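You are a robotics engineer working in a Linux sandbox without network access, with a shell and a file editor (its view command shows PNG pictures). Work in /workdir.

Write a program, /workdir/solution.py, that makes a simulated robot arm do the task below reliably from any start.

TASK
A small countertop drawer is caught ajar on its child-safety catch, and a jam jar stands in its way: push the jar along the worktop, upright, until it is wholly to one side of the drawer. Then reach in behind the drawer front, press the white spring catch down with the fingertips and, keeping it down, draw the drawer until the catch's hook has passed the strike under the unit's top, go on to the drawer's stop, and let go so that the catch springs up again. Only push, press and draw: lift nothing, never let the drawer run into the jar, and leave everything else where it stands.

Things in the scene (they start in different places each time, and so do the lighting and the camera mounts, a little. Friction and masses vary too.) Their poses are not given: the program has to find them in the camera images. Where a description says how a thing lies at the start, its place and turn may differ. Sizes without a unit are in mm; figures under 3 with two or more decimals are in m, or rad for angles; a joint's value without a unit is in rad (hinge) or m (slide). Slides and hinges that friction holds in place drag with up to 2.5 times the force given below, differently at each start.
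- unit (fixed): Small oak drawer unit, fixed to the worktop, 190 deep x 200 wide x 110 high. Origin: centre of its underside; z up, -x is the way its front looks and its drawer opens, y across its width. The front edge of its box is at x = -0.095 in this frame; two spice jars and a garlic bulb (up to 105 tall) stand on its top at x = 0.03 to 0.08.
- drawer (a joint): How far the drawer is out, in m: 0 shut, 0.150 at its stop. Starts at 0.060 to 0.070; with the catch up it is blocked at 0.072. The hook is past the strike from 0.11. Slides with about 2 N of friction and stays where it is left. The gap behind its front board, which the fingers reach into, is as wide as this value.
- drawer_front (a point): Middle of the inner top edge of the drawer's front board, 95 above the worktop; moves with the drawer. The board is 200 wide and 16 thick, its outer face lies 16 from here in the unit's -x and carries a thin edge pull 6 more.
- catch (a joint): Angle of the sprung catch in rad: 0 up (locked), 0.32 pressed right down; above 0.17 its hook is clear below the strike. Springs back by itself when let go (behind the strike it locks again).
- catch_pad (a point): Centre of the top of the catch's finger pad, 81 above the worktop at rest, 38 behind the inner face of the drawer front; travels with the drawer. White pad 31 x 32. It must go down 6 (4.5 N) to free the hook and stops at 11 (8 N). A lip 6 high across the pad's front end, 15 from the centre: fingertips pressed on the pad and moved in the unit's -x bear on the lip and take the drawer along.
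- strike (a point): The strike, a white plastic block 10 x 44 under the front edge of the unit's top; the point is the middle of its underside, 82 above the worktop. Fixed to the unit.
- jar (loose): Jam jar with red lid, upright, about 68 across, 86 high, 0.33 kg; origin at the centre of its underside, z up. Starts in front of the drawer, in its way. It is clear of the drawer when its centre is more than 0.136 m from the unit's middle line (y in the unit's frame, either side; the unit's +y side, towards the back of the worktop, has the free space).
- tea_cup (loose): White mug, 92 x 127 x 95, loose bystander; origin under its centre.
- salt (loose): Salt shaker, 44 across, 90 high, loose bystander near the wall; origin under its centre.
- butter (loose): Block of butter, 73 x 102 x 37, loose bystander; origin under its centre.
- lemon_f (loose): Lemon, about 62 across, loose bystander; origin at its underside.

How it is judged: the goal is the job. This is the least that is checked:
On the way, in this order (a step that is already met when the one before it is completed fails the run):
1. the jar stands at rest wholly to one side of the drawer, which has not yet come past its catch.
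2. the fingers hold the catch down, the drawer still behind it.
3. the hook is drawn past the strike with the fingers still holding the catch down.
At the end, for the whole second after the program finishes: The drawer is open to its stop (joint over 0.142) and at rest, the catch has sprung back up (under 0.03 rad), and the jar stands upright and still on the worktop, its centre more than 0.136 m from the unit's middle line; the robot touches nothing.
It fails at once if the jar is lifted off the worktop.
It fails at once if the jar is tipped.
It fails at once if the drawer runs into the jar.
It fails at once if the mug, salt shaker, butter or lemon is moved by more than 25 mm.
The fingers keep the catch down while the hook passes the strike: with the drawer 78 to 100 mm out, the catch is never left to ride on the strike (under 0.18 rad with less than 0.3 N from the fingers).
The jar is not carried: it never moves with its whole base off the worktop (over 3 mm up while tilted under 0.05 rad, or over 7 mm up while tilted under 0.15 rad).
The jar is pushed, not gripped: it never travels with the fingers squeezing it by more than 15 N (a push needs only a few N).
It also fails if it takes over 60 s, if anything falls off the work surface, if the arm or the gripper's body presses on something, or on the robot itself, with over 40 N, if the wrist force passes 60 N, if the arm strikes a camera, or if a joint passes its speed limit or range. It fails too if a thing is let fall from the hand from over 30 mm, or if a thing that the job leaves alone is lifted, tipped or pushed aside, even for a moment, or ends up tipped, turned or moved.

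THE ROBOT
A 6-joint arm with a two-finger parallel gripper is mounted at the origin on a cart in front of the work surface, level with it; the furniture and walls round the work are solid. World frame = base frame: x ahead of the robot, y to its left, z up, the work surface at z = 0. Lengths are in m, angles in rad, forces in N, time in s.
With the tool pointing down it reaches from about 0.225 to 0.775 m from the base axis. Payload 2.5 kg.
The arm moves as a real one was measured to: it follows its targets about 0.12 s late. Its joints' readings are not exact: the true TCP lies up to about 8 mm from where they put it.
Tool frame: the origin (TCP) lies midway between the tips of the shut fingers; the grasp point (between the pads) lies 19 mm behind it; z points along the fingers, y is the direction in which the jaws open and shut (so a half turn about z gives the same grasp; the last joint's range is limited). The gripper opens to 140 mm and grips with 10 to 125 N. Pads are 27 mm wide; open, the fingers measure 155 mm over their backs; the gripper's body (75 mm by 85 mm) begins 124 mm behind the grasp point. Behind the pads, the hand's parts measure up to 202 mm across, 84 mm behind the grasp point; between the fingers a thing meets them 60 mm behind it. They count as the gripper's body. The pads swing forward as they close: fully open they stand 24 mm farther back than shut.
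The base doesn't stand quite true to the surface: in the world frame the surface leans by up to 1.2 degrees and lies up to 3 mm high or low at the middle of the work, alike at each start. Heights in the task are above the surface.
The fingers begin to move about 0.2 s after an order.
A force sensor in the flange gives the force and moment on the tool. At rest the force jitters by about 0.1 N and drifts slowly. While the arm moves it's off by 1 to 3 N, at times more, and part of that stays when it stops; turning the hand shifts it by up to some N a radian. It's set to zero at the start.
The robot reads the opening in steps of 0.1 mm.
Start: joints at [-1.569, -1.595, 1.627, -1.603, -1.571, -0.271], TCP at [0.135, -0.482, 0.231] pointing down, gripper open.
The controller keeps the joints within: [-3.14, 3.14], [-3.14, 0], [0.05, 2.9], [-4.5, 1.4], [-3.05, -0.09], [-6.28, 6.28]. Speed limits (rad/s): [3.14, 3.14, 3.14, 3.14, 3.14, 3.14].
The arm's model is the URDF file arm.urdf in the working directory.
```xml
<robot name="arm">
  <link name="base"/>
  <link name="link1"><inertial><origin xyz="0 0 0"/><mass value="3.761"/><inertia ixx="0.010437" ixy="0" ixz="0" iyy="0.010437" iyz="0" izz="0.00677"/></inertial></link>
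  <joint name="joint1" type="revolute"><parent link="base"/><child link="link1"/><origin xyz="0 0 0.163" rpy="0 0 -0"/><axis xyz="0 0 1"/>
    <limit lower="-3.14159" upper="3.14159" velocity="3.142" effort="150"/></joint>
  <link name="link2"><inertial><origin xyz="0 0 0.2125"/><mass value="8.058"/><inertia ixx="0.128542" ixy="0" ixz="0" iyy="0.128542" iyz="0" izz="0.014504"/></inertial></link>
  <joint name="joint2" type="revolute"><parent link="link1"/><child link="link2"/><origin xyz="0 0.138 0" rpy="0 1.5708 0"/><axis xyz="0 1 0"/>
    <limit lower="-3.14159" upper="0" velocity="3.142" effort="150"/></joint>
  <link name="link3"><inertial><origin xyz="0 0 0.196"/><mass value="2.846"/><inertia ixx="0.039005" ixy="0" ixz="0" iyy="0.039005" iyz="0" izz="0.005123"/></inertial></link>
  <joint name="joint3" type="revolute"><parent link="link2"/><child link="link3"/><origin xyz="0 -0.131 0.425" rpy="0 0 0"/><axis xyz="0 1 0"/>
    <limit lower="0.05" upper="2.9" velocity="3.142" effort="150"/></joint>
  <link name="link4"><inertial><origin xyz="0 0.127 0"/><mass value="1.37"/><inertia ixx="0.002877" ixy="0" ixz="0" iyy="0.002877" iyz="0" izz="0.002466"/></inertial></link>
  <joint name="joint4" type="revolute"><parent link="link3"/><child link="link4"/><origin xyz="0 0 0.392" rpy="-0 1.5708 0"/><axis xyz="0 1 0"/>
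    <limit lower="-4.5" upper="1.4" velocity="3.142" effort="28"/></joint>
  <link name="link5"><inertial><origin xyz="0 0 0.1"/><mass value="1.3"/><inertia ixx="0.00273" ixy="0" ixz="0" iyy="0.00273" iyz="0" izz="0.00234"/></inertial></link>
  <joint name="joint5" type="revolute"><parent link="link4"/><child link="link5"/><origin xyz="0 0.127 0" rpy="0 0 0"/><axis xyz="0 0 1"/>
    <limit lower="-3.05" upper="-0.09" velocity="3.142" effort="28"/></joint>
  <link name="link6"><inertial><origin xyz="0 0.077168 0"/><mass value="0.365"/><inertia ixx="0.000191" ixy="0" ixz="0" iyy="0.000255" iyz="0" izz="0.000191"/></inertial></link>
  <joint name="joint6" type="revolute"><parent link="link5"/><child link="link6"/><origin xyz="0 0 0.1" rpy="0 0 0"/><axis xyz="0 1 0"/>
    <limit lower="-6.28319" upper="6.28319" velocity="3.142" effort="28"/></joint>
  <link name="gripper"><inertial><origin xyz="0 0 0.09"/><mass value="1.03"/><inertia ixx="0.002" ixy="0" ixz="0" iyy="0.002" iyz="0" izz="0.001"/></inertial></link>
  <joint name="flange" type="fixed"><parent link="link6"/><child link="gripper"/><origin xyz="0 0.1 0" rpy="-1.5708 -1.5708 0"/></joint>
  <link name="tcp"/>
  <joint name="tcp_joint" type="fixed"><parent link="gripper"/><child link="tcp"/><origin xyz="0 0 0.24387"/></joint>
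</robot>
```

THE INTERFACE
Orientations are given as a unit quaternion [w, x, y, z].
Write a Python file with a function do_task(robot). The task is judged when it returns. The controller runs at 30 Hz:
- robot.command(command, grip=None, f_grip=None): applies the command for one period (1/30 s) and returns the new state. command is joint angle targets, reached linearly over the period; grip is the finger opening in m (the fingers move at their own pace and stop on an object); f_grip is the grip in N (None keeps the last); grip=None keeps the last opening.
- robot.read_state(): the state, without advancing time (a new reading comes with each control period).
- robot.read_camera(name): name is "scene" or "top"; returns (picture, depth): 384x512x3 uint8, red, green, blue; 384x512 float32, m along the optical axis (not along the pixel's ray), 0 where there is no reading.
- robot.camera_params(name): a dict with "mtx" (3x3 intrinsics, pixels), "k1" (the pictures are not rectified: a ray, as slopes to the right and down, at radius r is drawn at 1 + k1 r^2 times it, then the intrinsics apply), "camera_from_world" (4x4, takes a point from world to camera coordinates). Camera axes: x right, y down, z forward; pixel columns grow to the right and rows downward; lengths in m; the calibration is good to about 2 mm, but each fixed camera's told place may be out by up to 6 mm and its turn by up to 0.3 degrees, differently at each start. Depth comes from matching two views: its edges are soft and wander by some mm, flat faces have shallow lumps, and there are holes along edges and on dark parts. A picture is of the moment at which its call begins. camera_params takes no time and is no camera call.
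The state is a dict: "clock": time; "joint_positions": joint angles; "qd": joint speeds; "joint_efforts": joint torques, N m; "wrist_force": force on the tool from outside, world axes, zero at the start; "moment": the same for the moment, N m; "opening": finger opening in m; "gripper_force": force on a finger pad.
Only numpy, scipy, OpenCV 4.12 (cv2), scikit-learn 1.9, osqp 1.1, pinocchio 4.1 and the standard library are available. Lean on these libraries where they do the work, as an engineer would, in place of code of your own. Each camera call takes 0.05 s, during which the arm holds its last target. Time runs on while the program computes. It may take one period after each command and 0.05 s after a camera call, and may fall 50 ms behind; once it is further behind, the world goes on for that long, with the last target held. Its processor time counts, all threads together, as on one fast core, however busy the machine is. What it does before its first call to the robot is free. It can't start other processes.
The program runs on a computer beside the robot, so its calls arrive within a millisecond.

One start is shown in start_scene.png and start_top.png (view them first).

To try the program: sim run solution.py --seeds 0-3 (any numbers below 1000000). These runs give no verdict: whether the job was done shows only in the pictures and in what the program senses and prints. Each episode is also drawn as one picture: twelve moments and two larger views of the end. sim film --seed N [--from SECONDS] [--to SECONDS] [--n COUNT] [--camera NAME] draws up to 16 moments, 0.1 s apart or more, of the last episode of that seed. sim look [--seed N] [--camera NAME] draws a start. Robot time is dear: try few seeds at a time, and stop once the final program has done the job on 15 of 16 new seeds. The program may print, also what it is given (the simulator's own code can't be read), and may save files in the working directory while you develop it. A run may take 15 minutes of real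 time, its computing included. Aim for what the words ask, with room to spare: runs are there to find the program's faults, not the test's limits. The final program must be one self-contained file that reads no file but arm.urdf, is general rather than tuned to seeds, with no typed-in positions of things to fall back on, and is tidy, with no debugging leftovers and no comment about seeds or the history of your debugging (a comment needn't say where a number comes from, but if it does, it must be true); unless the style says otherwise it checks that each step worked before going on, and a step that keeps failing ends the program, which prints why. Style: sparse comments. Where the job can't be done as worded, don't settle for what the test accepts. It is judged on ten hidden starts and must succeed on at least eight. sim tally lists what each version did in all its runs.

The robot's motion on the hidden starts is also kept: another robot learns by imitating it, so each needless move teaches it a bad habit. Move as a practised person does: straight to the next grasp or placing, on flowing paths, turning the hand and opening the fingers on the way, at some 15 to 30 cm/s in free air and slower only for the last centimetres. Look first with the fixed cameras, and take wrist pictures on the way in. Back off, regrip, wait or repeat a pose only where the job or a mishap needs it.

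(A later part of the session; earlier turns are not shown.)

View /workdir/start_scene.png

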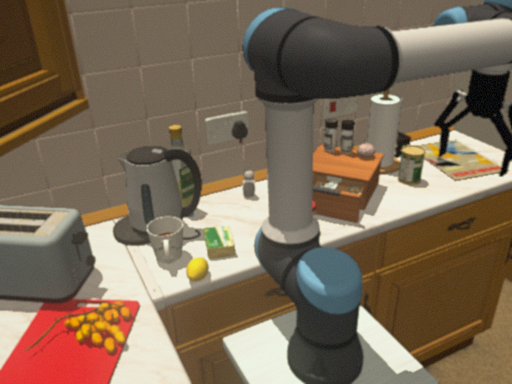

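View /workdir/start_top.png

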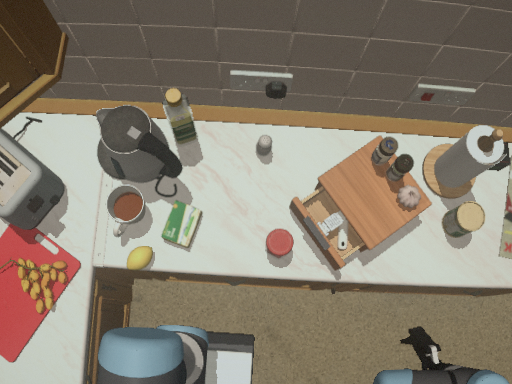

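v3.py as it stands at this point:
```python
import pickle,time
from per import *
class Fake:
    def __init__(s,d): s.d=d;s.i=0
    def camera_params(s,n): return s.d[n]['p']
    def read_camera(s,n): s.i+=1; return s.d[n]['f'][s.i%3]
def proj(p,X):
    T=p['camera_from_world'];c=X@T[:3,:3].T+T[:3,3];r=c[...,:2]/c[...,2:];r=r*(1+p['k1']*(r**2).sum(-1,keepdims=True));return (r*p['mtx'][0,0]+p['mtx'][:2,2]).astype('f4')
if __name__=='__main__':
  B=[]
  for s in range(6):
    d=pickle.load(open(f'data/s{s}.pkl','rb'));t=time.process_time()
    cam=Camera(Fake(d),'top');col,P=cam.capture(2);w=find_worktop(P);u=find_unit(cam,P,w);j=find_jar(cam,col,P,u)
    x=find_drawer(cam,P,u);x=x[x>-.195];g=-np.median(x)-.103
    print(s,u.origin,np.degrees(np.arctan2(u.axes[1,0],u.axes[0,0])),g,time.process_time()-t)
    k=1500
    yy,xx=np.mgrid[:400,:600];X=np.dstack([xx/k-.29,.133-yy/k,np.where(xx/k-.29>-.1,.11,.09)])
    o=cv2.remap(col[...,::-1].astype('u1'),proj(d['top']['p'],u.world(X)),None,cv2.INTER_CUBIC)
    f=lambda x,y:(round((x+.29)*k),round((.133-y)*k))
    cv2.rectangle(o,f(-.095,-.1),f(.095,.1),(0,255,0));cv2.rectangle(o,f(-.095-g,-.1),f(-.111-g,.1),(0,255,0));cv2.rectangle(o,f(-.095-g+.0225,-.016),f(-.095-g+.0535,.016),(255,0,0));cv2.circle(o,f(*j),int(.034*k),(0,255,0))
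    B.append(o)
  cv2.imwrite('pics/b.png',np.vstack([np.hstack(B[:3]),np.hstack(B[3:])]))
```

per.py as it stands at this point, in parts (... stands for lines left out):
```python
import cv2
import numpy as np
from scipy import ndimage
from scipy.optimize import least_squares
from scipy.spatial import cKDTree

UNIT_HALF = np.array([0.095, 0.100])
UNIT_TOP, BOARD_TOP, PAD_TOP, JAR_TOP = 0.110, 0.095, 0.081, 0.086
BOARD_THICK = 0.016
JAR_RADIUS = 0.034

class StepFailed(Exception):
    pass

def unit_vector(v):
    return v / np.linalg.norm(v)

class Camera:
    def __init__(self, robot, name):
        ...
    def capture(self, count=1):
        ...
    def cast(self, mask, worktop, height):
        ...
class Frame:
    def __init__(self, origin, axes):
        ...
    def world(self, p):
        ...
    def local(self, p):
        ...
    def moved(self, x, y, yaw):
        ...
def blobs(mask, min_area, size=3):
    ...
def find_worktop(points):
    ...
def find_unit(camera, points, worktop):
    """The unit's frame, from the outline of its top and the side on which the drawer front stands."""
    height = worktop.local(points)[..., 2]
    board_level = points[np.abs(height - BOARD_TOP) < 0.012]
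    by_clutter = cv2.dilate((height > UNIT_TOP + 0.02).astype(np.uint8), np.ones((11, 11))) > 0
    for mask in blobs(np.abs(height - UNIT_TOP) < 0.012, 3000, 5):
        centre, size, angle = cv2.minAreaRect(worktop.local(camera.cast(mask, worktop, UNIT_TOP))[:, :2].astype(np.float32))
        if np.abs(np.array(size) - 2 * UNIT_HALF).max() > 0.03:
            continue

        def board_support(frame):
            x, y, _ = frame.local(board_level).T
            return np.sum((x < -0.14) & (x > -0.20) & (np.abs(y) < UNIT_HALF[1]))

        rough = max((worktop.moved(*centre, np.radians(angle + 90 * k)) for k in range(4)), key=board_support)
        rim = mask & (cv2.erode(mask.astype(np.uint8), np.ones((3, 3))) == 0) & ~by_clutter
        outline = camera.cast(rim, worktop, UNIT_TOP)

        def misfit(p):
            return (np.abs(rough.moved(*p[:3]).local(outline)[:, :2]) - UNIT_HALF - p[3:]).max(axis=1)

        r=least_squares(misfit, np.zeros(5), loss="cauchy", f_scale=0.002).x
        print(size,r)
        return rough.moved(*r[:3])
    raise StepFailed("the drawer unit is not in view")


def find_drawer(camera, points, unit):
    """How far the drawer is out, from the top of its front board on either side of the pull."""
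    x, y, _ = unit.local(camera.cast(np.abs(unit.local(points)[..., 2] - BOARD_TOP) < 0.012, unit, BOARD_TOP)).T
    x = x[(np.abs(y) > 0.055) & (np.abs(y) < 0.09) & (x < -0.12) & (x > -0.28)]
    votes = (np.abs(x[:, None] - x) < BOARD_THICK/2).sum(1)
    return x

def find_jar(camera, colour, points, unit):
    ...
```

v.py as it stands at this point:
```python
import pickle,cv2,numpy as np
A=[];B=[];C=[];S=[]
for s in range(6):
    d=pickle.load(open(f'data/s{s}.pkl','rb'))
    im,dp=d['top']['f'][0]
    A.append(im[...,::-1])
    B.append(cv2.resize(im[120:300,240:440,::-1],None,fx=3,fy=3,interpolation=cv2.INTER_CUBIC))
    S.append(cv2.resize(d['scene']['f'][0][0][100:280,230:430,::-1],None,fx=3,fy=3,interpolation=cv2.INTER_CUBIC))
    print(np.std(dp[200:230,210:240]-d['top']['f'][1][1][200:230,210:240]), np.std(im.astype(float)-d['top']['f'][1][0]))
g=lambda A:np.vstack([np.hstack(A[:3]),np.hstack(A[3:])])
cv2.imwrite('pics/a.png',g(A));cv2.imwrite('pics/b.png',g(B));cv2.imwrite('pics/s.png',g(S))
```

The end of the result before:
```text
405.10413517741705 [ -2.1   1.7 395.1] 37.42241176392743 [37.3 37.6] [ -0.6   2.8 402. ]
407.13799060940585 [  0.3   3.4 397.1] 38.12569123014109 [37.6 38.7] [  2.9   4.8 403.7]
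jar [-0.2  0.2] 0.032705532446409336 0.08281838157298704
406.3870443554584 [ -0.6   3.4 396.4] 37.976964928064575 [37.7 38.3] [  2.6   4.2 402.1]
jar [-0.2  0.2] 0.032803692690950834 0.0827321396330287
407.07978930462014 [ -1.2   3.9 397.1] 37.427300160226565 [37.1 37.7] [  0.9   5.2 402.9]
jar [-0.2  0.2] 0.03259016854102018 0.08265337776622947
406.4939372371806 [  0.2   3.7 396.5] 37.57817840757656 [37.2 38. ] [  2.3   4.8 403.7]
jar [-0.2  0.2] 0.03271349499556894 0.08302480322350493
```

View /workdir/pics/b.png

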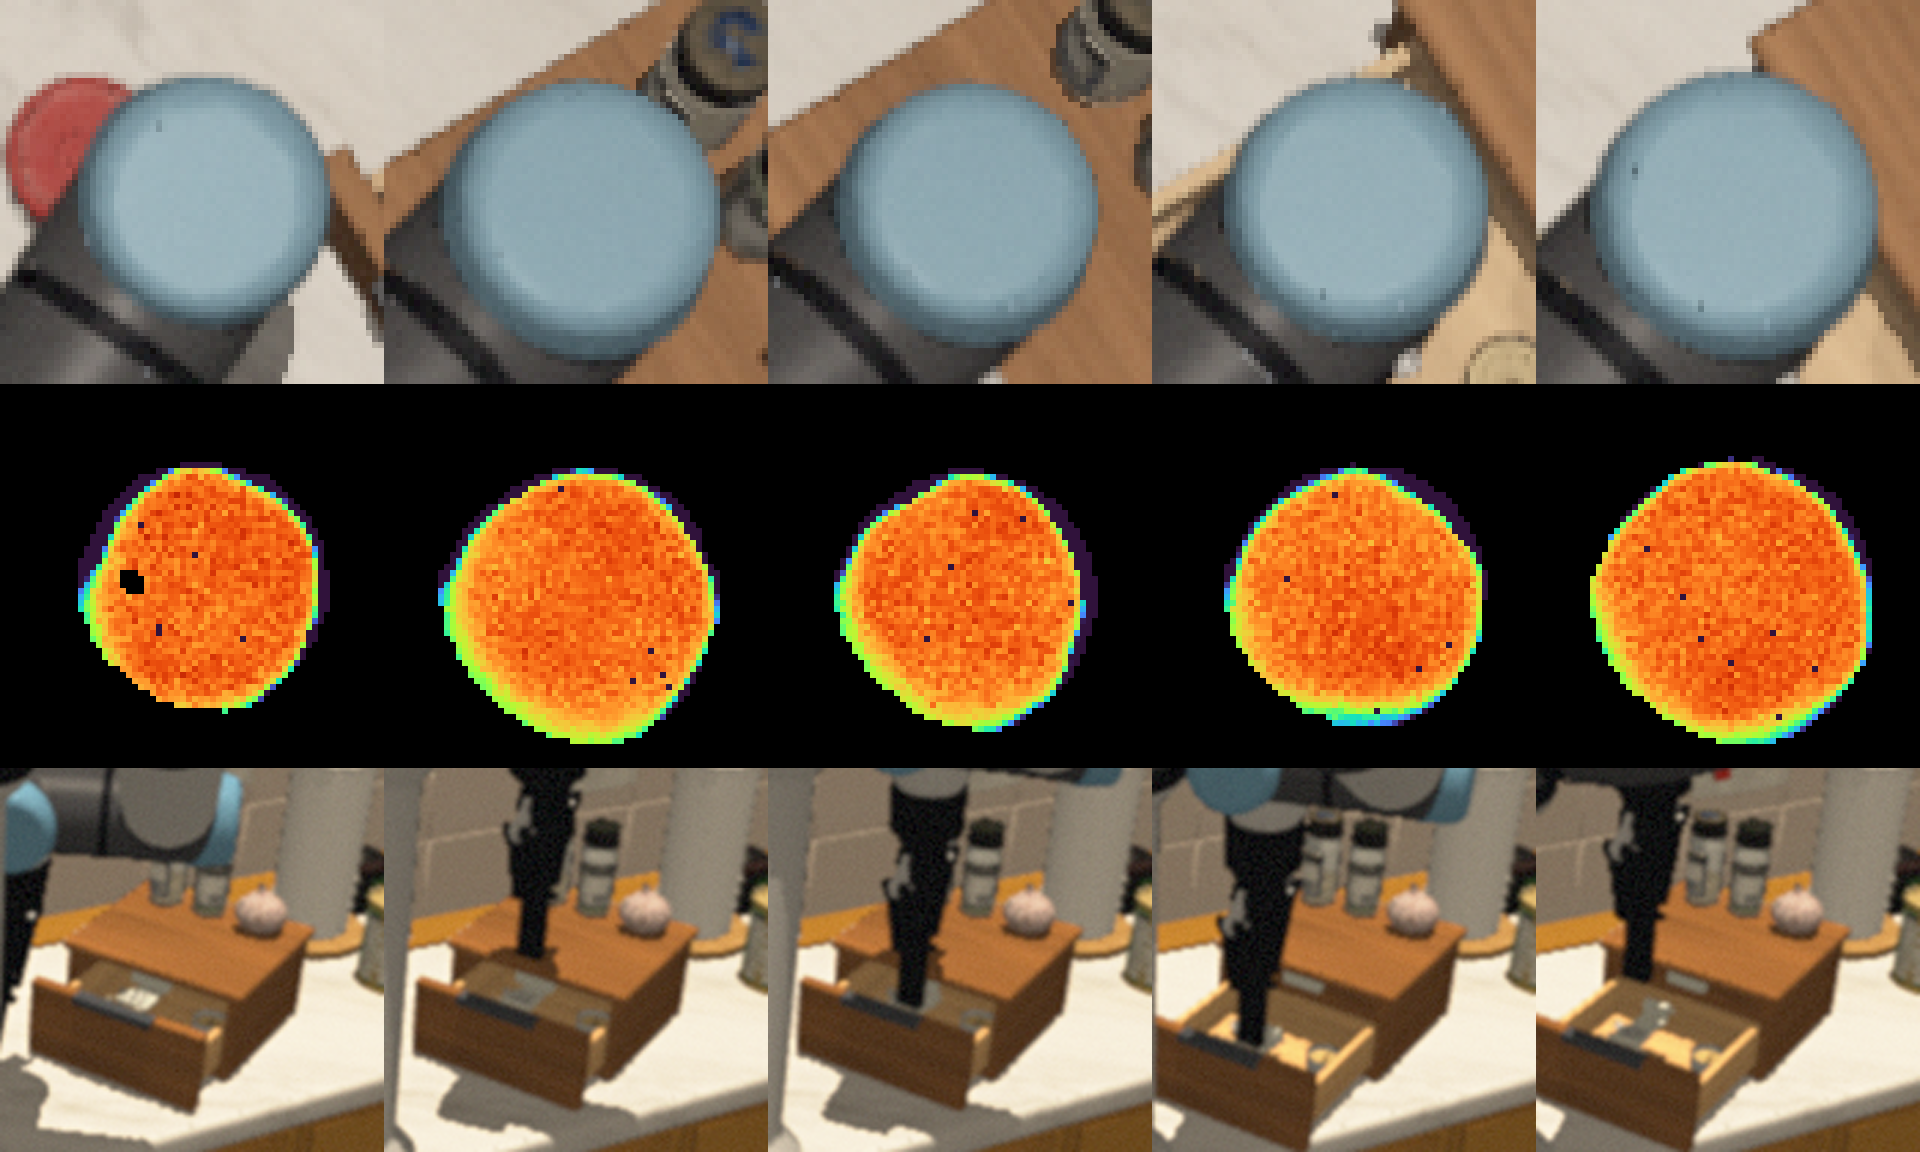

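```bash
cd /workdir; cat > solution.py <<'E'
"""Push the jam jar aside, press the child-safety catch and draw the drawer to its stop.

Positions are in the drawer unit's frame, as the top camera sees it, unless named otherwise.
"""
import cv2
import numpy as np
import pinocchio as pin
from scipy.interpolate import BPoly
from scipy.optimize import least_squares

DT = 1 / 30
ATTEMPTS = 3
X, Y, Z = np.eye(3)

UNIT_HALF = np.array([0.095, 0.100])
UNIT_TOP, BOARD_TOP, PAD_TOP, JAR_TOP = 0.110, 0.095, 0.081, 0.086
BOARD_THICKNESS = 0.016
PAD_BEHIND_BOARD = 0.038
DRAWER_STOP = 0.150
JAR_RADIUS = 0.034
JAR_CLEAR = 0.136

FINGER_WIDTH = 0.027
CAP_BEHIND_TCP, CAP_RADIUS, CAP_RIM_DROP = 0.401, 0.038, 0.010

JAR_GOAL = JAR_CLEAR + 0.022
PUSH_OPENING, PUSH_HEIGHT, PUSH_LEAN = 0.036, 0.030, 0.15
PUSH_REACH = np.sqrt(JAR_RADIUS ** 2 - (PUSH_OPENING / 2) ** 2) + FINGER_WIDTH / 2
RUN_UP = 0.022
HOVER_HEIGHT = UNIT_TOP + 0.012
PRESS_LEAN = 0.22  # keeps the backs of the fingers off the edge of the unit's top
HOLD_FORCE = 9.0
GRIP_FORCE = 60.0
FREE_SPEED, PUSH_SPEED, DRAW_SPEED, TURN_SPEED = 0.28, 0.11, 0.10, 1.4


class StepFailed(Exception):
    pass


def normalised(v):
    return v / np.linalg.norm(v)


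def at_height(p, z):
    return np.array([p[0], p[1], z])


class Frame:
    def __init__(self, origin, axes):
        self.origin, self.axes = origin, axes

    def world(self, p):
        return self.origin + np.asarray(p) @ self.axes.T

    def local(self, p):
        return (p - self.origin) @ self.axes

    def moved(self, x, y, yaw):
        return Frame(self.world([x, y, 0]), self.axes @ pin.exp3(yaw * Z))


class Camera:
    def __init__(self, robot, name):
        self.robot, self.name = robot, name
        params = robot.camera_params(name)
        mtx, pose = np.asarray(params["mtx"]), np.linalg.inv(params["camera_from_world"])
        rows, cols = np.mgrid[:384, :512]
        x, y = (cols - mtx[0, 2]) / mtx[0, 0], (rows - mtx[1, 2]) / mtx[1, 1]
        drawn, scale = x * x + y * y, 1.0
        for _ in range(8):
            scale = 1 / (1 + params["k1"] * drawn * scale ** 2)
        self.rays = np.dstack([x * scale, y * scale, np.ones_like(x)]) @ pose[:3, :3].T
        self.origin = pose[:3, 3]
        self.colour = self.points = None

    def capture(self, count=1):
        """Store colour planes and world points (NaN without depth), averaged over some pictures."""
        colours, depths = zip(*(self.robot.read_camera(self.name) for _ in range(count)))
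        valid = np.count_nonzero(depths, axis=0)
        depth = np.sum(depths, axis=0) / np.where(valid, valid, np.nan)
        self.colour = np.moveaxis(np.mean(colours, axis=0, dtype=np.float32), -1, 0)
        self.points = self.origin + self.rays * depth[..., None]

    def heights(self, frame):
        return (self.points - frame.origin) @ frame.axes[:, 2]

    def cast(self, mask, frame, height):
        """The frame's x and y at which the masked pixels' rays reach a height."""
        origin, rays = frame.local(self.origin), self.rays[mask] @ frame.axes
        return origin[:2] + rays[:, :2] * (height - origin[2]) / rays[:, 2:]

    def look(self, find, count=1):
        """Take fresh pictures until find() succeeds on them."""
        for attempt in range(1, ATTEMPTS + 1):
            self.capture(count)
            try:
                return find()
            except StepFailed:
                if attempt == ATTEMPTS:
                    raise


def morph(mask, operation, size):
    return cv2.morphologyEx(mask.astype(np.uint8), operation, np.ones((size, size), np.uint8)) > 0


def blobs(mask, min_area):
    mask = morph(morph(mask, cv2.MORPH_CLOSE, 3), cv2.MORPH_OPEN, 5)
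    count, labels, stats, _ = cv2.connectedComponentsWithStats(mask.astype(np.uint8))
    return [labels == i for i in range(1, count) if stats[i, cv2.CC_STAT_AREA] >= min_area]


def find_worktop(camera):
    cloud = camera.points[::3, ::3].reshape(-1, 3)
    x, y, z = cloud.T
    cloud = cloud[(np.abs(z) < 0.03) & (x > 0.25) & (np.hypot(x, y) < 0.8)]
    if len(cloud) < 500:
        raise StepFailed("the worktop is not in view")
    design, inliers = np.c_[cloud[:, :2], np.ones(len(cloud))], slice(None)
    for tolerance in (0.012, 0.008, 0.006, 0.006, 0.006):
        a, b, c = np.linalg.lstsq(design[inliers], cloud[inliers, 2], rcond=None)[0]
        inliers = np.abs(design @ [a, b, c] - cloud[:, 2]) < tolerance
    ahead, up = normalised(X + a * Z), normalised(Z - a * X - b * Y)
    return Frame(c * Z, np.column_stack([ahead, np.cross(up, ahead), up]))


def find_unit(camera):
    """The unit's frame, from the outline of its top and the side on which the drawer front stands."""
    worktop = find_worktop(camera)
    height = camera.heights(worktop)
    for top in blobs(np.abs(height - UNIT_TOP) < 0.012, 3000):
        centre, size, angle = cv2.minAreaRect(camera.cast(top, worktop, UNIT_TOP).astype(np.float32))
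        if np.abs(size - 2 * UNIT_HALF).max() < 0.035:
            break
    else:
        raise StepFailed("the drawer unit is not in view")
    board_level = camera.points[np.abs(height - BOARD_TOP) < 0.012]

    def board_support(frame):
        x, y, _ = frame.local(board_level).T
        return np.sum((x < -0.14) & (x > -0.20) & (np.abs(y) < UNIT_HALF[1]))

    rough = max((worktop.moved(*centre, np.radians(angle + 90 * k)) for k in range(4)), key=board_support)
    outline = top & ~morph(top, cv2.MORPH_ERODE, 3) & ~morph(height > UNIT_TOP + 0.02, cv2.MORPH_DILATE, 11)

    def misfit(p):
        return (np.abs(camera.cast(outline, rough.moved(*p[:3]), UNIT_TOP)) - p[3:]).max(axis=1)

    return rough.moved(*least_squares(misfit, [0, 0, 0, *UNIT_HALF], loss="cauchy", f_scale=0.002).x[:3])


def find_drawer(camera, unit, near):
    """How far the drawer is out, from the top of its front board on either side of the pull."""
    x, y = camera.cast(np.abs(camera.heights(unit) - BOARD_TOP) < 0.012, unit, BOARD_TOP).T
    out = -x - UNIT_HALF[0] - BOARD_THICKNESS / 2
    out = out[(np.abs(y) > 0.05) & (np.abs(y) < UNIT_HALF[1]) & (np.abs(out - near) < 0.03)]
    if len(out) < 20:
        raise StepFailed(f"no drawer front is seen about {near * 1e3:.0f} mm out")
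    return np.median(out)


def find_jar(camera, unit):
    """The centre of the red lid; the enclosing circle tolerates a partly hidden rim."""
    red, green, blue = camera.colour
    level = np.abs(camera.heights(unit) - JAR_TOP) < 0.015
    for lid in blobs((red > 1.5 * green) & (green - blue < 0.25 * (red - green)), 300):
        centre, radius = cv2.minEnclosingCircle(camera.cast(lid, unit, JAR_TOP).astype(np.float32))
        if abs(radius - JAR_RADIUS) < 0.006 and level[lid].mean() > 0.5:
            return at_height(centre, 0)
    raise StepFailed("no upright jar is in view")


def find_tool_error(camera, tool):
    """World shift from the tool as the joints report it to the tool as seen, by the blue cap on its axis."""
    red, green, blue = camera.colour
    back = Frame(tool.translation, tool.rotation * [1, -1, -1])
    height = camera.heights(back)
    level = morph(np.abs(height - CAP_BEHIND_TCP) < 0.04, cv2.MORPH_DILATE, 11)
    for cap in blobs(level & (blue > 1.25 * red) & (green > 1.15 * red) & (blue > 40), 600):
        top = np.nanmedian(height[morph(cap, cv2.MORPH_ERODE, 5)])
        disc = camera.cast(cap, back, top - CAP_RIM_DROP)
        centre, radii = disc.mean(axis=0), 2 * np.sqrt(np.linalg.eigvalsh(np.cov(disc.T)))
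        if np.linalg.norm(centre) < 0.025 and np.abs(radii - CAP_RADIUS).max() < 0.004:
            return back.axes @ at_height(centre, top - CAP_BEHIND_TCP)
    raise StepFailed("the wrist cap is not in view")


class Arm:
    def __init__(self, robot, model, unit):
        self.robot, self.model, self.unit = robot, model, unit
        self.data, self.tcp = model.createData(), model.getFrameId("tcp")
        self.state = robot.read_state()
        self.q = np.array(self.state["joint_positions"])
        self.tool_error = np.zeros(3)
        self.force_zero = np.zeros(3)
        self.recent_forces = [self.state["wrist_force"]]

    def pose(self, q):
        pin.framesForwardKinematics(self.model, self.data, np.asarray(q))
        return self.data.oMf[self.tcp].copy()

    @property
    def target(self):
        return self.unit.local(self.pose(self.q).translation + self.tool_error)

    @property
    def attitude(self):
        return self.unit.axes.T @ self.pose(self.q).rotation

    @property
    def position(self):
        return self.unit.local(self.pose(self.state["joint_positions"]).translation + self.tool_error)

    @property
    def force(self):
        return (np.mean(self.recent_forces[-2:], axis=0) - self.force_zero) @ self.unit.axes

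    def tare(self):
        self.force_zero = np.median(self.recent_forces, axis=0)

    def align(self, camera):
        self.tool_error = find_tool_error(camera, self.pose(self.state["joint_positions"]))

    def step(self, position, attitude, grip=None):
        goal, rotation = self.unit.world(position) - self.tool_error, self.unit.axes @ attitude
        q = self.q.copy()
        for _ in range(3):
            pose = self.pose(q)
            jacobian = pin.computeFrameJacobian(self.model, self.data, q, self.tcp, pin.LOCAL_WORLD_ALIGNED)
            q += np.linalg.solve(jacobian, np.r_[goal - pose.translation, pin.log3(rotation @ pose.rotation.T)])
        if np.any((q < self.model.lowerPositionLimit) | (q > self.model.upperPositionLimit)
                  | (np.abs(q - self.q) > 0.9 * DT * self.model.velocityLimit)):
            raise StepFailed("the move would pass a joint's range or speed limit")
        self.q = q
        self.state = self.robot.command(q, grip, GRIP_FORCE)
        self.recent_forces = self.recent_forces[-9:] + [self.state["wrist_force"]]

    def glide(self, velocity):
        self.step(self.target + velocity * DT, self.attitude)


class Path:
    """Legs joined into one flowing motion from rest to rest."""

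    def __init__(self, arm):
        self.arm, self.start_attitude = arm, arm.attitude
        self.times, self.knots, self.grips = [0.0], [np.r_[arm.target, 0, 0, 0]], [None]

    def to(self, end, speed, via=(), attitude=None, grip=None):
        """Add a Bezier leg with the control points via; speed is a number or a profile along the leg."""
        start, share = self.knots[-1], np.linspace(0, 1, 21)
        turn = np.zeros(3) if attitude is None else pin.log3(attitude @ self.start_attitude.T) - start[3:]
        points = BPoly(np.array([start[:3], *via, end])[:, None], [0, 1])(share)
        speeds = np.interp(share[1:], np.linspace(0, 1, np.size(speed)), np.atleast_1d(speed))
        times = np.cumsum(np.linalg.norm(np.diff(points, axis=0), axis=1) / speeds)
        times *= max(1, np.linalg.norm(turn) / TURN_SPEED / times[-1])
        self.knots.extend(np.c_[points[1:], start[3:] + np.outer(times / times[-1], turn)])
        self.times.extend(self.times[-1] + times)
        self.grips.extend([grip] * len(times))
        return self

    def run(self):
        window = np.hanning(11)[1:-1]
        ticks = DT * np.arange(2 - len(window), np.ceil(self.times[-1] / DT) + len(window))
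        samples = np.column_stack([np.convolve(np.interp(ticks, self.times, column), window / window.sum(), "valid")
                                   for column in np.c_[self.knots, self.times].T])
        for sample in samples:
            grip = self.grips[np.searchsorted(self.times[:-1], sample[6])]
            self.arm.step(sample[:3], pin.exp3(sample[3:6]) @ self.start_attitude, grip)
            if np.linalg.norm(self.arm.force) > 35:
                raise StepFailed("the hand ran into something")


def hand_attitude(jaw_axis, lean):
    """Fingers down, then turned by the rotation vector lean."""
    return pin.exp3(lean) @ np.column_stack([np.cross(jaw_axis, -Z), jaw_axis, -Z])


def distance_to_segment(points, start, end):
    offsets, along = (points - start)[:, :2], (end - start)[:2]
    share = np.clip(offsets @ along / (along @ along), 0, 1)
    return np.linalg.norm(offsets - np.outer(share, along), axis=1)


def find_obstacles(camera, unit, jar):
    height = camera.heights(unit)
    points = unit.local(camera.points[morph((height > 0.02) & (height < 0.3), cv2.MORPH_OPEN, 2)][::3])
    distance = np.linalg.norm((points - jar)[:, :2], axis=1)
    return points[(distance > JAR_RADIUS + 0.014) & (distance < 0.3)]


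def plan_push(jar, obstacles):
    """The jar's goal: as straight sideways as leaves room for the jar and for the hand behind it."""
    hand_radius = np.interp(obstacles[:, 2] - PUSH_HEIGHT, [0, 0.045, 0.08, 0.14], [0.028, 0.042, 0.05, 0.075])
    low = obstacles[obstacles[:, 2] < JAR_TOP + 0.03]
    options = []
    for heading in np.radians(np.arange(-30, 41, 2.5)):
        ahead = np.sin(heading) * X + np.cos(heading) * Y
        goal = jar + ahead * (JAR_GOAL - jar[1]) / ahead[1]
        sheared = obstacles + np.outer(PUSH_REACH + PUSH_LEAN * (obstacles[:, 2] - PUSH_HEIGHT), ahead)
        room = min(distance_to_segment(low, jar, goal).min() - JAR_RADIUS,
                   (distance_to_segment(sheared, jar - RUN_UP * ahead, goal) - hand_radius).min())
        options.append((min(room, 0.025) - 0.01 * abs(heading), room, goal))
    _, room, goal = max(options, key=lambda option: option[0])
    if room < 0:
        raise StepFailed("there is no free lane for the jar")
    return goal


def realign(arm, camera):
    """Correct the tool's place from a fresh picture; the last correction stands if the cap can't be made out."""
    camera.capture()
    try:
        arm.align(camera)
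    except StepFailed as reason:
        print(f"Keeping the last hand-eye correction: {reason}")


def clear_jar(arm, camera, jar, obstacles, hover):
    """Push the jar, cradled against the half-open fingers, and swing on to hover over the catch."""
    for _ in range(ATTEMPTS):
        goal = plan_push(jar, obstacles)
        ahead = normalised(goal - jar)
        across = np.cross(ahead, Z)
        touch, end = (at_height(p - PUSH_REACH * ahead, PUSH_HEIGHT) for p in (jar, goal))
        behind = touch - RUN_UP * ahead
        Path(arm).to(behind, [FREE_SPEED] * 5 + [0.12], via=[at_height(behind - 0.07 * ahead, 0.15)],
                     attitude=hand_attitude(across, PUSH_LEAN * across), grip=PUSH_OPENING).run()
        realign(arm, camera)

        path = Path(arm).to(touch, 0.06).to(end, [0.06] + [PUSH_SPEED] * 3)
        path.to(end - 0.018 * ahead + 0.012 * Z, 0.13)
        path.to(hover, [FREE_SPEED] * 4 + [0.1], via=[at_height(end - 0.04 * ahead, 0.17), at_height(hover, 0.165)],
                attitude=hand_attitude(X, -PRESS_LEAN * Y), grip=0.0).run()
        realign(arm, camera)
        try:
            jar = find_jar(camera, arm.unit)
        except StepFailed:
            jar = camera.look(lambda: find_jar(camera, arm.unit))
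        print(f"Jar {jar[1] * 1e3:.0f} mm from the unit's middle line")
        if jar[1] > JAR_CLEAR + 0.007:
            return
    raise StepFailed("the jar is still in the drawer's way")


def press_catch(arm):
    """Go down on the pad; True if it gave way like the spring and now lies low enough to free the hook."""
    arm.tare()
    speed, touched = 0.0, None
    while arm.target[2] > PAD_TOP - 0.022:
        load, height = arm.force[2], arm.position[2]
        if load < 2.5 or touched is None:
            touched = height
        if load > 13 or (load > 7 and height < PAD_TOP - 0.008):
            return touched - height > 0.003 and height < PAD_TOP - 0.004
        approach = 0.025 + 4 * max(arm.target[2] - PAD_TOP, 0)
        speed = min(speed + 0.6 * DT, approach * np.clip(1 - load / HOLD_FORCE, 0.2, 1))
        arm.glide(-speed * Z)
    return False


def draw_drawer(arm, travel):
    """Draw with the catch held down; True if the drawer met its stop after about the expected travel."""
    stop, speed, drags = arm.position[0] - travel, 0.0, []
    while arm.target[0] > stop - 0.025:
        pull, _, load = arm.force
        left = arm.position[0] - stop
        if left > 0.006:
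            drags.append(pull)
            if pull > 18:
                return False
        elif pull > np.median(drags) + 5:
            return True
        speed = min(speed + 0.25 * DT, DRAW_SPEED, 0.014 + 4 * max(arm.target[0] - stop, 0))
        arm.glide(-speed * X + 0.0002 * (load - HOLD_FORCE) * Z)
    return False


def let_go(arm):
    start = arm.target
    Path(arm).to(start + 0.012 * Z + 0.003 * X, 0.04).to(at_height(start + 0.003 * X, 0.15), 0.2).run()


def above_pad(drawer):
    return np.array([PAD_BEHIND_BOARD - UNIT_HALF[0] - drawer, 0, HOVER_HEIGHT])


def open_drawer(arm, camera, drawer):
    for attempt in range(ATTEMPTS):
        if attempt:
            Path(arm).to(above_pad(drawer), 0.15).run()
            realign(arm, camera)
        pressed = press_catch(arm, above_pad(drawer))
        start = arm.position[0]
        at_stop = pressed and draw_drawer(arm, DRAWER_STOP - drawer)
        drawn = drawer + start - arm.position[0]
        let_go(arm)
        drawer = camera.look(lambda: find_drawer(camera, arm.unit, drawn))
        print(f"Drawer {drawer * 1e3:.0f} mm out")
        if at_stop and drawer > DRAWER_STOP - 0.007:
            return
        fault = "the drawer did not reach its stop" if pressed else "the catch did not go down"
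        print(f"Attempt {attempt + 1}: {fault}")
    raise StepFailed(fault)


def survey(camera):
    unit = find_unit(camera)
    jar = find_jar(camera, unit)
    return unit, find_drawer(camera, unit, DRAWER_AJAR), jar, find_obstacles(camera, unit, jar)


def do_task(robot):
    model = pin.buildModelFromUrdf("arm.urdf")
    camera = Camera(robot, "top")
    try:
        unit, drawer, jar, obstacles = camera.look(lambda: survey(camera), count=2)
        arm = Arm(robot, model, unit)
        clear_jar(arm, camera, jar, obstacles, above_pad(drawer))
        open_drawer(arm, camera, drawer)
    except StepFailed as reason:
        print(f"Stopped: {reason}")
    else:
        print("Done")
E
python - <<'E'
s=open('solution.py').read()
s=s.replace("DRAWER_STOP = 0.150","DRAWER_AJAR, DRAWER_STOP = 0.065, 0.150")
s=s.replace("def press_catch(arm):","def press_catch(arm, pad):").replace("arm.glide(-speed * Z)","arm.glide(at_height(6 * (pad - arm.target), -speed))")
s=s.replace("arm.position[0] - travel, 0.0, []","arm.position[0] - travel, 0.0, [MAX_DRAG]").replace("JAR_RADIUS = 0.034\n","MAX_DRAG = 5.0\nJAR_RADIUS = 0.034\n")
open('solution.py','w').write(s)
E
cat > mkdbg.sh <<'E'
cat solution.py - > dbg.py <<'P'

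import pickle,time
LOG=[];SH=[];PH=[0];G={}
_s=Arm.step
def step(s,*a,**k):
    _s(s,*a,**k);G['arm']=s;LOG.append(np.r_[s.state['clock'],PH[0],s.target*1e3,s.position*1e3,s.force,s.state['opening']*1e3,s.state['gripper_force']])
Arm.step=step
def wrap(n,ph=None,show=None,shot=False):
    f=globals()[n]
    def g(*a,**k):
        if ph:PH[0]=ph
        r=f(*a,**k)
        if show:print(' ',n,show(r,*a))
        return r
    globals()[n]=g
mm=lambda v:np.round(np.array(v)*1e3,1)
wrap('find_tool_error',None,lambda r,*a:mm(r@G['arm'].unit.axes))
wrap('survey',None,lambda r,*a:(mm(r[0].origin).tolist(),round(np.degrees(np.arctan2(r[0].axes[1,0],r[0].axes[0,0]))),float(mm(r[1]))))
wrap('find_jar',None,lambda r,*a:mm(r))
wrap('plan_push',None,lambda r,j,o:(mm(r).tolist(),float(mm(distance_to_segment(o[o[:,2]<.11],j,r).min()-JAR_RADIUS))))
wrap('press_catch',1,lambda r,a,*_:f"{r} {mm(a.position)} {a.force.round(1)} touch z {[l[7] for l in LOG if l[10]<1.5][-1]:.1f}")
wrap('draw_drawer',2,lambda r,a,*_:f"{r} {mm(a.position)} {a.force.round(1)} minFz {min(l[10] for l in LOG if l[1]==2):.1f} maxz {max(l[7] for l in LOG if l[1]==2):.1f}")
wrap('let_go',3)
_c=Camera.capture
def cap(s,n=1):
    _c(s,n);SH.append((s.colour,s.points))
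Camera.capture=cap
_d=do_task
def do_task(robot):
    _d(robot);fn='data/r%d.pkl'%(time.time_ns()%10**8);print(fn);u=G['arm'].unit
    pickle.dump(dict(log=np.array(LOG),sh=SH,u=(u.origin,u.axes),scene=robot.read_camera('scene'),p={n:robot.camera_params(n) for n in('top','scene')}),open(fn,'wb'))
P
E
sh mkdbg.sh
python - <<'E'
import pickle,time
from v3 import Fake
from solution import *
for s in range(6):
    c=Camera(Fake(pickle.load(open(f'data/s{s}.pkl','rb'))),'top');t=time.process_time();u,d,j,o=c.look(lambda:survey(c),2);g=plan_push(j,o)
    print(d,j,g,distance_to_segment(o[o[:,2]<.11],j,g).min()-.034,len(o),time.process_time()-t)
E
sim run dbg.py --seeds 1-3
```

```text
0.06512838188950729 [-0.24349278  0.03050563  0.        ] [-0.23792626  0.158       0.        ] 0.031127898410452923 5652 0.0600297110000001
0.06205081880509004 [-0.25035933  0.05275391  0.        ] [-0.21205288  0.158       0.        ] 0.016779328570547897 5687 0.04760944900000008
0.064697717774776 [-0.24699409 -0.0009942   0.        ] [-0.2330839  0.158      0.       ] 0.02683363930306585 5366 0.04774532100000006
0.06052718210705669 [-0.25327545  0.02127084  0.        ] [-0.25327545  0.158       0.        ] 0.044510409969860734 3570 0.044885207000000094
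0.06409557273504488 [-0.25235921  0.05535971  0.        ] [-0.20449726  0.158       0.        ] 0.014104344045674379 5757 0.0534663489999998
0.06272153617656556 [-0.25627095  0.01444695  0.        ] [-0.28809589  0.158       0.        ] 0.01406242119442886 3975 0.04756755999999984
seed 1: ran (10.39 s, 0.06 s of it while the program computed)
  peaks (forces smoothed over 0.04 s; joint_speed as a share of its limit): {'wrist_N': 22.31, 'joint_speed': 0.24}
  printed:
      find_jar [-250.9   52.1    0. ]
      survey ([535.0, -286.6, -4.3], -53, 62.4)
      plan_push ([-212.3, 158.0, 0.0], 18.3)
    Keeping the last hand-eye correction: the wrist cap is not in view
    Keeping the last hand-eye correction: the wrist cap is not in view
      find_jar [-223.1  144.7    0. ]
    Jar 145 mm from the unit's middle line
      press_catch True [-1.192e+02  1.000e-01  7.290e+01] [-5.4 -0.1  9.3] touch z 77.2
      draw_drawer True [-2.072e+02 -1.000e-01  7.210e+01] [11.9 -1.2  4.5] minFz 4.5 maxz 72.6
    Drawer 147 mm out
    Done
    data/r85785327.pkl
seed 2: ran (11.47 s)
  peaks (forces smoothed over 0.04 s; joint_speed as a share of its limit): {'wrist_N': 10.25, 'joint_speed': 0.22}
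  printed:
      find_jar [-247.3   -1.6    0. ]
      survey ([545.7, -315.4, -1.4], -69, 65.0)
      plan_push ([-233.3, 158.0, 0.0], 25.3)
    Keeping the last hand-eye correction: the wrist cap is not in view
    Keeping the last hand-eye correction: the wrist cap is not in view
      find_jar [-231.2  149.3    0. ]
    Jar 149 mm from the unit's middle line
      press_catch True [-1.218e+02  1.000e-01  6.750e+01] [-3.3 -1.5  7.1] touch z 73.0
      draw_drawer True [-212.1    0.3   65.9] [8.8 0.8 3.9] minFz 3.1 maxz 67.3
    Stopped: no drawer front is seen about 155 mm out
    data/r39419829.pkl
seed 3: ran (14.28 s, 0.05 s of it while the program computed)
  peaks (forces smoothed over 0.04 s; joint_speed as a share of its limit): {'wrist_N': 12.57, 'joint_speed': 0.28}
  printed:
      find_jar [-253.5   21.     0. ]
      survey ([523.3, -397.4, -4.9], -60, 61.0)
      plan_push ([-253.5, 158.0, 0.0], 44.2)
    Keeping the last hand-eye correction: the wrist cap is not in view
    Keeping the last hand-eye correction: the wrist cap is not in view
      find_jar [-245.   140.5    0. ]
    Jar 141 mm from the unit's middle line
      plan_push ([-245.0, 158.0, 0.0], 54.1)
    Keeping the last hand-eye correction: the wrist cap is not in view
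    Keeping the last hand-eye correction: the wrist cap is not in view
      find_jar [-244.   144.1    0. ]
    Jar 144 mm from the unit's middle line
      press_catch True [-1.18e+02  1.00e-01  6.93e+01] [-4.9  0.1  7.4] touch z 76.4
      draw_drawer True [-2.147e+02  1.000e-01  6.740e+01] [10.4  0.1  4. ] minFz 2.5 maxz 69.0
    Drawer 146 mm out
    Done
    data/r41380995.pkl
seed 1 drawn, picture: /workdir/pics/film_10_1.png
seed 2 drawn, picture: /workdir/pics/film_10_2.png
seed 3 drawn, picture: /workdir/pics/film_10_3.png
3 run
```

```bash
cd /workdir; cat > v6.py <<'E'
import pickle
from v3 import Fake,proj
from solution import *
np.set_printoptions(suppress=True,precision=1,linewidth=200)
for s in (4,5):
    c=Camera(Fake(pickle.load(open(f'data/s{s}.pkl','rb'))),'top');u,d,j,o=c.look(lambda:survey(c),2);dd=np.linalg.norm((o-j)[:,:2],axis=1);print((o-j)[np.argsort(dd)[:5]]*1e3)
D=pickle.load(open('data/t1.pkl','rb'));u=Frame(*D['u']);model=pin.buildModelFromUrdf('arm.urdf')
class F:
    def camera_params(s,n):return D['p'][n]
    def read_camera(s,n):return sh[1 if n=='top' else 2]
    def read_state(s):return sh[0]
C=[]
for sh in D['shots'][1:]:
    a=Arm(F(),model,u);c=Camera(F(),'top');c.capture();print(find_jar(c,u)*1e3)
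    try:a.align(c);print(a.tool_error@u.axes*1e3)
    except StepFailed as e:print(e, c.colour[:,165,345])
    k=6;im=cv2.resize(((sh[2][0][130:250,280:360,::-1]/255)**.6*255).astype('u1'),None,fx=k,fy=k,interpolation=cv2.INTER_CUBIC)
    pts=[a.pose(a.q).translation]+[u.world([x,y,.11]) for x in(-.097,.097) for y in(-.104,.104)]
    for p in pts: cv2.circle(im,tuple(((proj(D['p']['scene'],p)-[280,130]+.5)*k).astype(int).tolist()),3,(0,255,0),-1)
    C.append(im)
B=[]
for f in('85785327','39419829','41380995'):
    R=pickle.load(open(f'data/r{f}.pkl','rb'));B.append(np.hstack([np.moveaxis(R['sh'][i][0],0,-1)[100:340,120:440,::-1] for i in(1,2,-1)]))
cv2.imwrite('pics/a.png',cv2.resize(np.vstack(B),None,fx=1.6,fy=1.6).astype('u1'));cv2.imwrite('pics/b.png',np.hstack(C))
print(R['log'][60:150:3])
E
python v6.py
```

View /workdir/pics/a.png

View /workdir/pics/b.png

```text
[[ 74.1 -12.2  75.3]
 [ 73.8 -16.7  83.9]
 [ 74.6 -13.8  92.8]
 [ 75.7  -5.1  64.8]
 [ 75.2 -13.3  53.6]]
[[46.  16.9 20. ]
 [44.8 20.1 21.1]
 [79.2 -1.3 88.3]
 [80.  -3.1 70.2]
 [79.8 10.  86.4]]
[-245.1  149.7    0. ]
[ 1.8 -2.6  4.9]
[-245.7  148.7    0. ]
the wrist cap is not in view [140. 165. 175.]
[-243.4  150.2    0. ]
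the wrist cap is not in view [144. 102.  70.]
[-245.7  148.7    0. ]
the wrist cap is not in view [146. 105.  73.]
[[   2.2    0.  -253.5  -42.7   30.  -253.6  -43.4   30.1   -0.3   -2.3   -0.3   36.     0. ]
 [   2.3    0.  -253.5  -39.1   30.  -253.6  -42.4   30.    -0.8   -2.4   -0.4   36.     0. ]
 [   2.4    0.  -253.5  -33.3   30.  -253.5  -39.2   30.    -0.6   -2.2   -0.3   36.     0. ]
 [   2.5    0.  -253.5  -27.3   30.  -253.5  -33.9   30.     0.1   -2.5   -1.    36.     0. ]
 [   2.6    0.  -253.5  -21.2   30.  -253.5  -28.1   30.    -0.3   -2.3   -0.7   36.     0. ]
 [   2.7    0.  -253.5  -14.4   30.  -253.5  -21.9   30.    -0.4   -2.2   -1.5   36.     0. ]
 [   2.8    0.  -253.5   -6.9   30.  -253.5  -15.2   30.    -0.4   -3.2   -0.7   36.     0.6]
 [   2.9    0.  -253.5    1.5   30.  -253.5   -7.8   30.    -0.1   -2.9   -0.3   36.     0.4]
 [   3.     0.  -253.5   10.9   30.  -253.5    0.6   30.    -0.5   -3.    -0.8   36.     0.3]
 [   3.1    0.  -253.5   21.2   30.  -253.5    9.8   30.    -0.9   -3.5   -0.5   36.     0.3]
 [   3.2    0.  -253.5   32.1   30.  -253.5   20.    30.    -0.8   -2.8   -0.3   36.     0.3]
 [   3.3    0.  -253.5   43.1   30.  -253.4   30.7   30.    -0.    -2.4   -0.9   36.     0.3]
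 [   3.4    0.  -253.5   54.1   30.  -253.4   41.7   30.    -0.3   -3.2   -0.7   36.     0.3]
 [   3.5    0.  -253.5   65.1   30.  -253.4   52.7   30.    -0.5   -2.7   -0.3   36.     0.3]
 [   3.6    0.  -253.5   76.1   30.  -253.4   63.7   30.    -1.3   -3.2   -0.1   36.     0.3]
 [   3.7    0.  -253.5   87.1   30.  -253.4   74.7   30.     0.2   -2.7    0.3   36.     0.3]
 [   3.8    0.  -253.5   98.1   30.  -253.4   85.7   30.    -0.5   -2.7    0.3   36.     0.4]
 [   3.9    0.  -253.5  108.    30.4 -253.4   96.6   30.1   -0.5   -2.9    0.    36.     0.3]
 [   4.     0.  -253.5  109.2   33.6 -253.6  105.7   30.6   -0.3   -1.4   -1.    36.     0.2]
 [   4.1    0.  -253.3  101.1   43.  -253.7  107.3   33.8   -0.6   -1.3   -1.3   36.     0. ]
 [   4.2    0.  -251.3   93.1   62.6 -253.4  101.4   43.    -0.1   -0.8   -3.2   36.     0. ]
 [   4.3    0.  -245.1   85.    87.8 -251.    93.9   61.1   -0.5   -1.4   -1.8   36.     0. ]
 [   4.4    0.  -233.5   74.5  110.5 -244.7   85.8   84.7   -0.6   -2.    -1.4   13.6    0. ]
 [   4.5    0.  -217.    61.8  128.6 -233.7   75.7  107.2   -1.7   -1.3    0.2    0.     0. ]
 [   4.6    0.  -196.6   47.8  141.  -217.9   63.5  125.7   -1.6   -0.7    0.5    0.     0. ]
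 [   4.7    0.  -174.    33.3  147.3 -198.2   49.8  138.6   -1.    -1.1    0.2    0.     0. ]
 [   4.8    0.  -150.8   19.1  146.9 -176.1   35.4  145.7   -0.2   -1.3    0.1    0.     0. ]
 [   4.9    0.  -131.5    7.7  140.  -153.5   21.5  146.1   -1.3   -1.5   -0.7    0.     0. ]
 [   5.     0.  -121.1    1.7  129.8 -134.7   10.   140.1   -0.4   -2.7   -0.4    0.     0. ]
 [   5.1    0.  -118.3    0.1  123.3 -123.6    3.2  131.1    1.    -1.9   -0.8    0.     0. ]]
```

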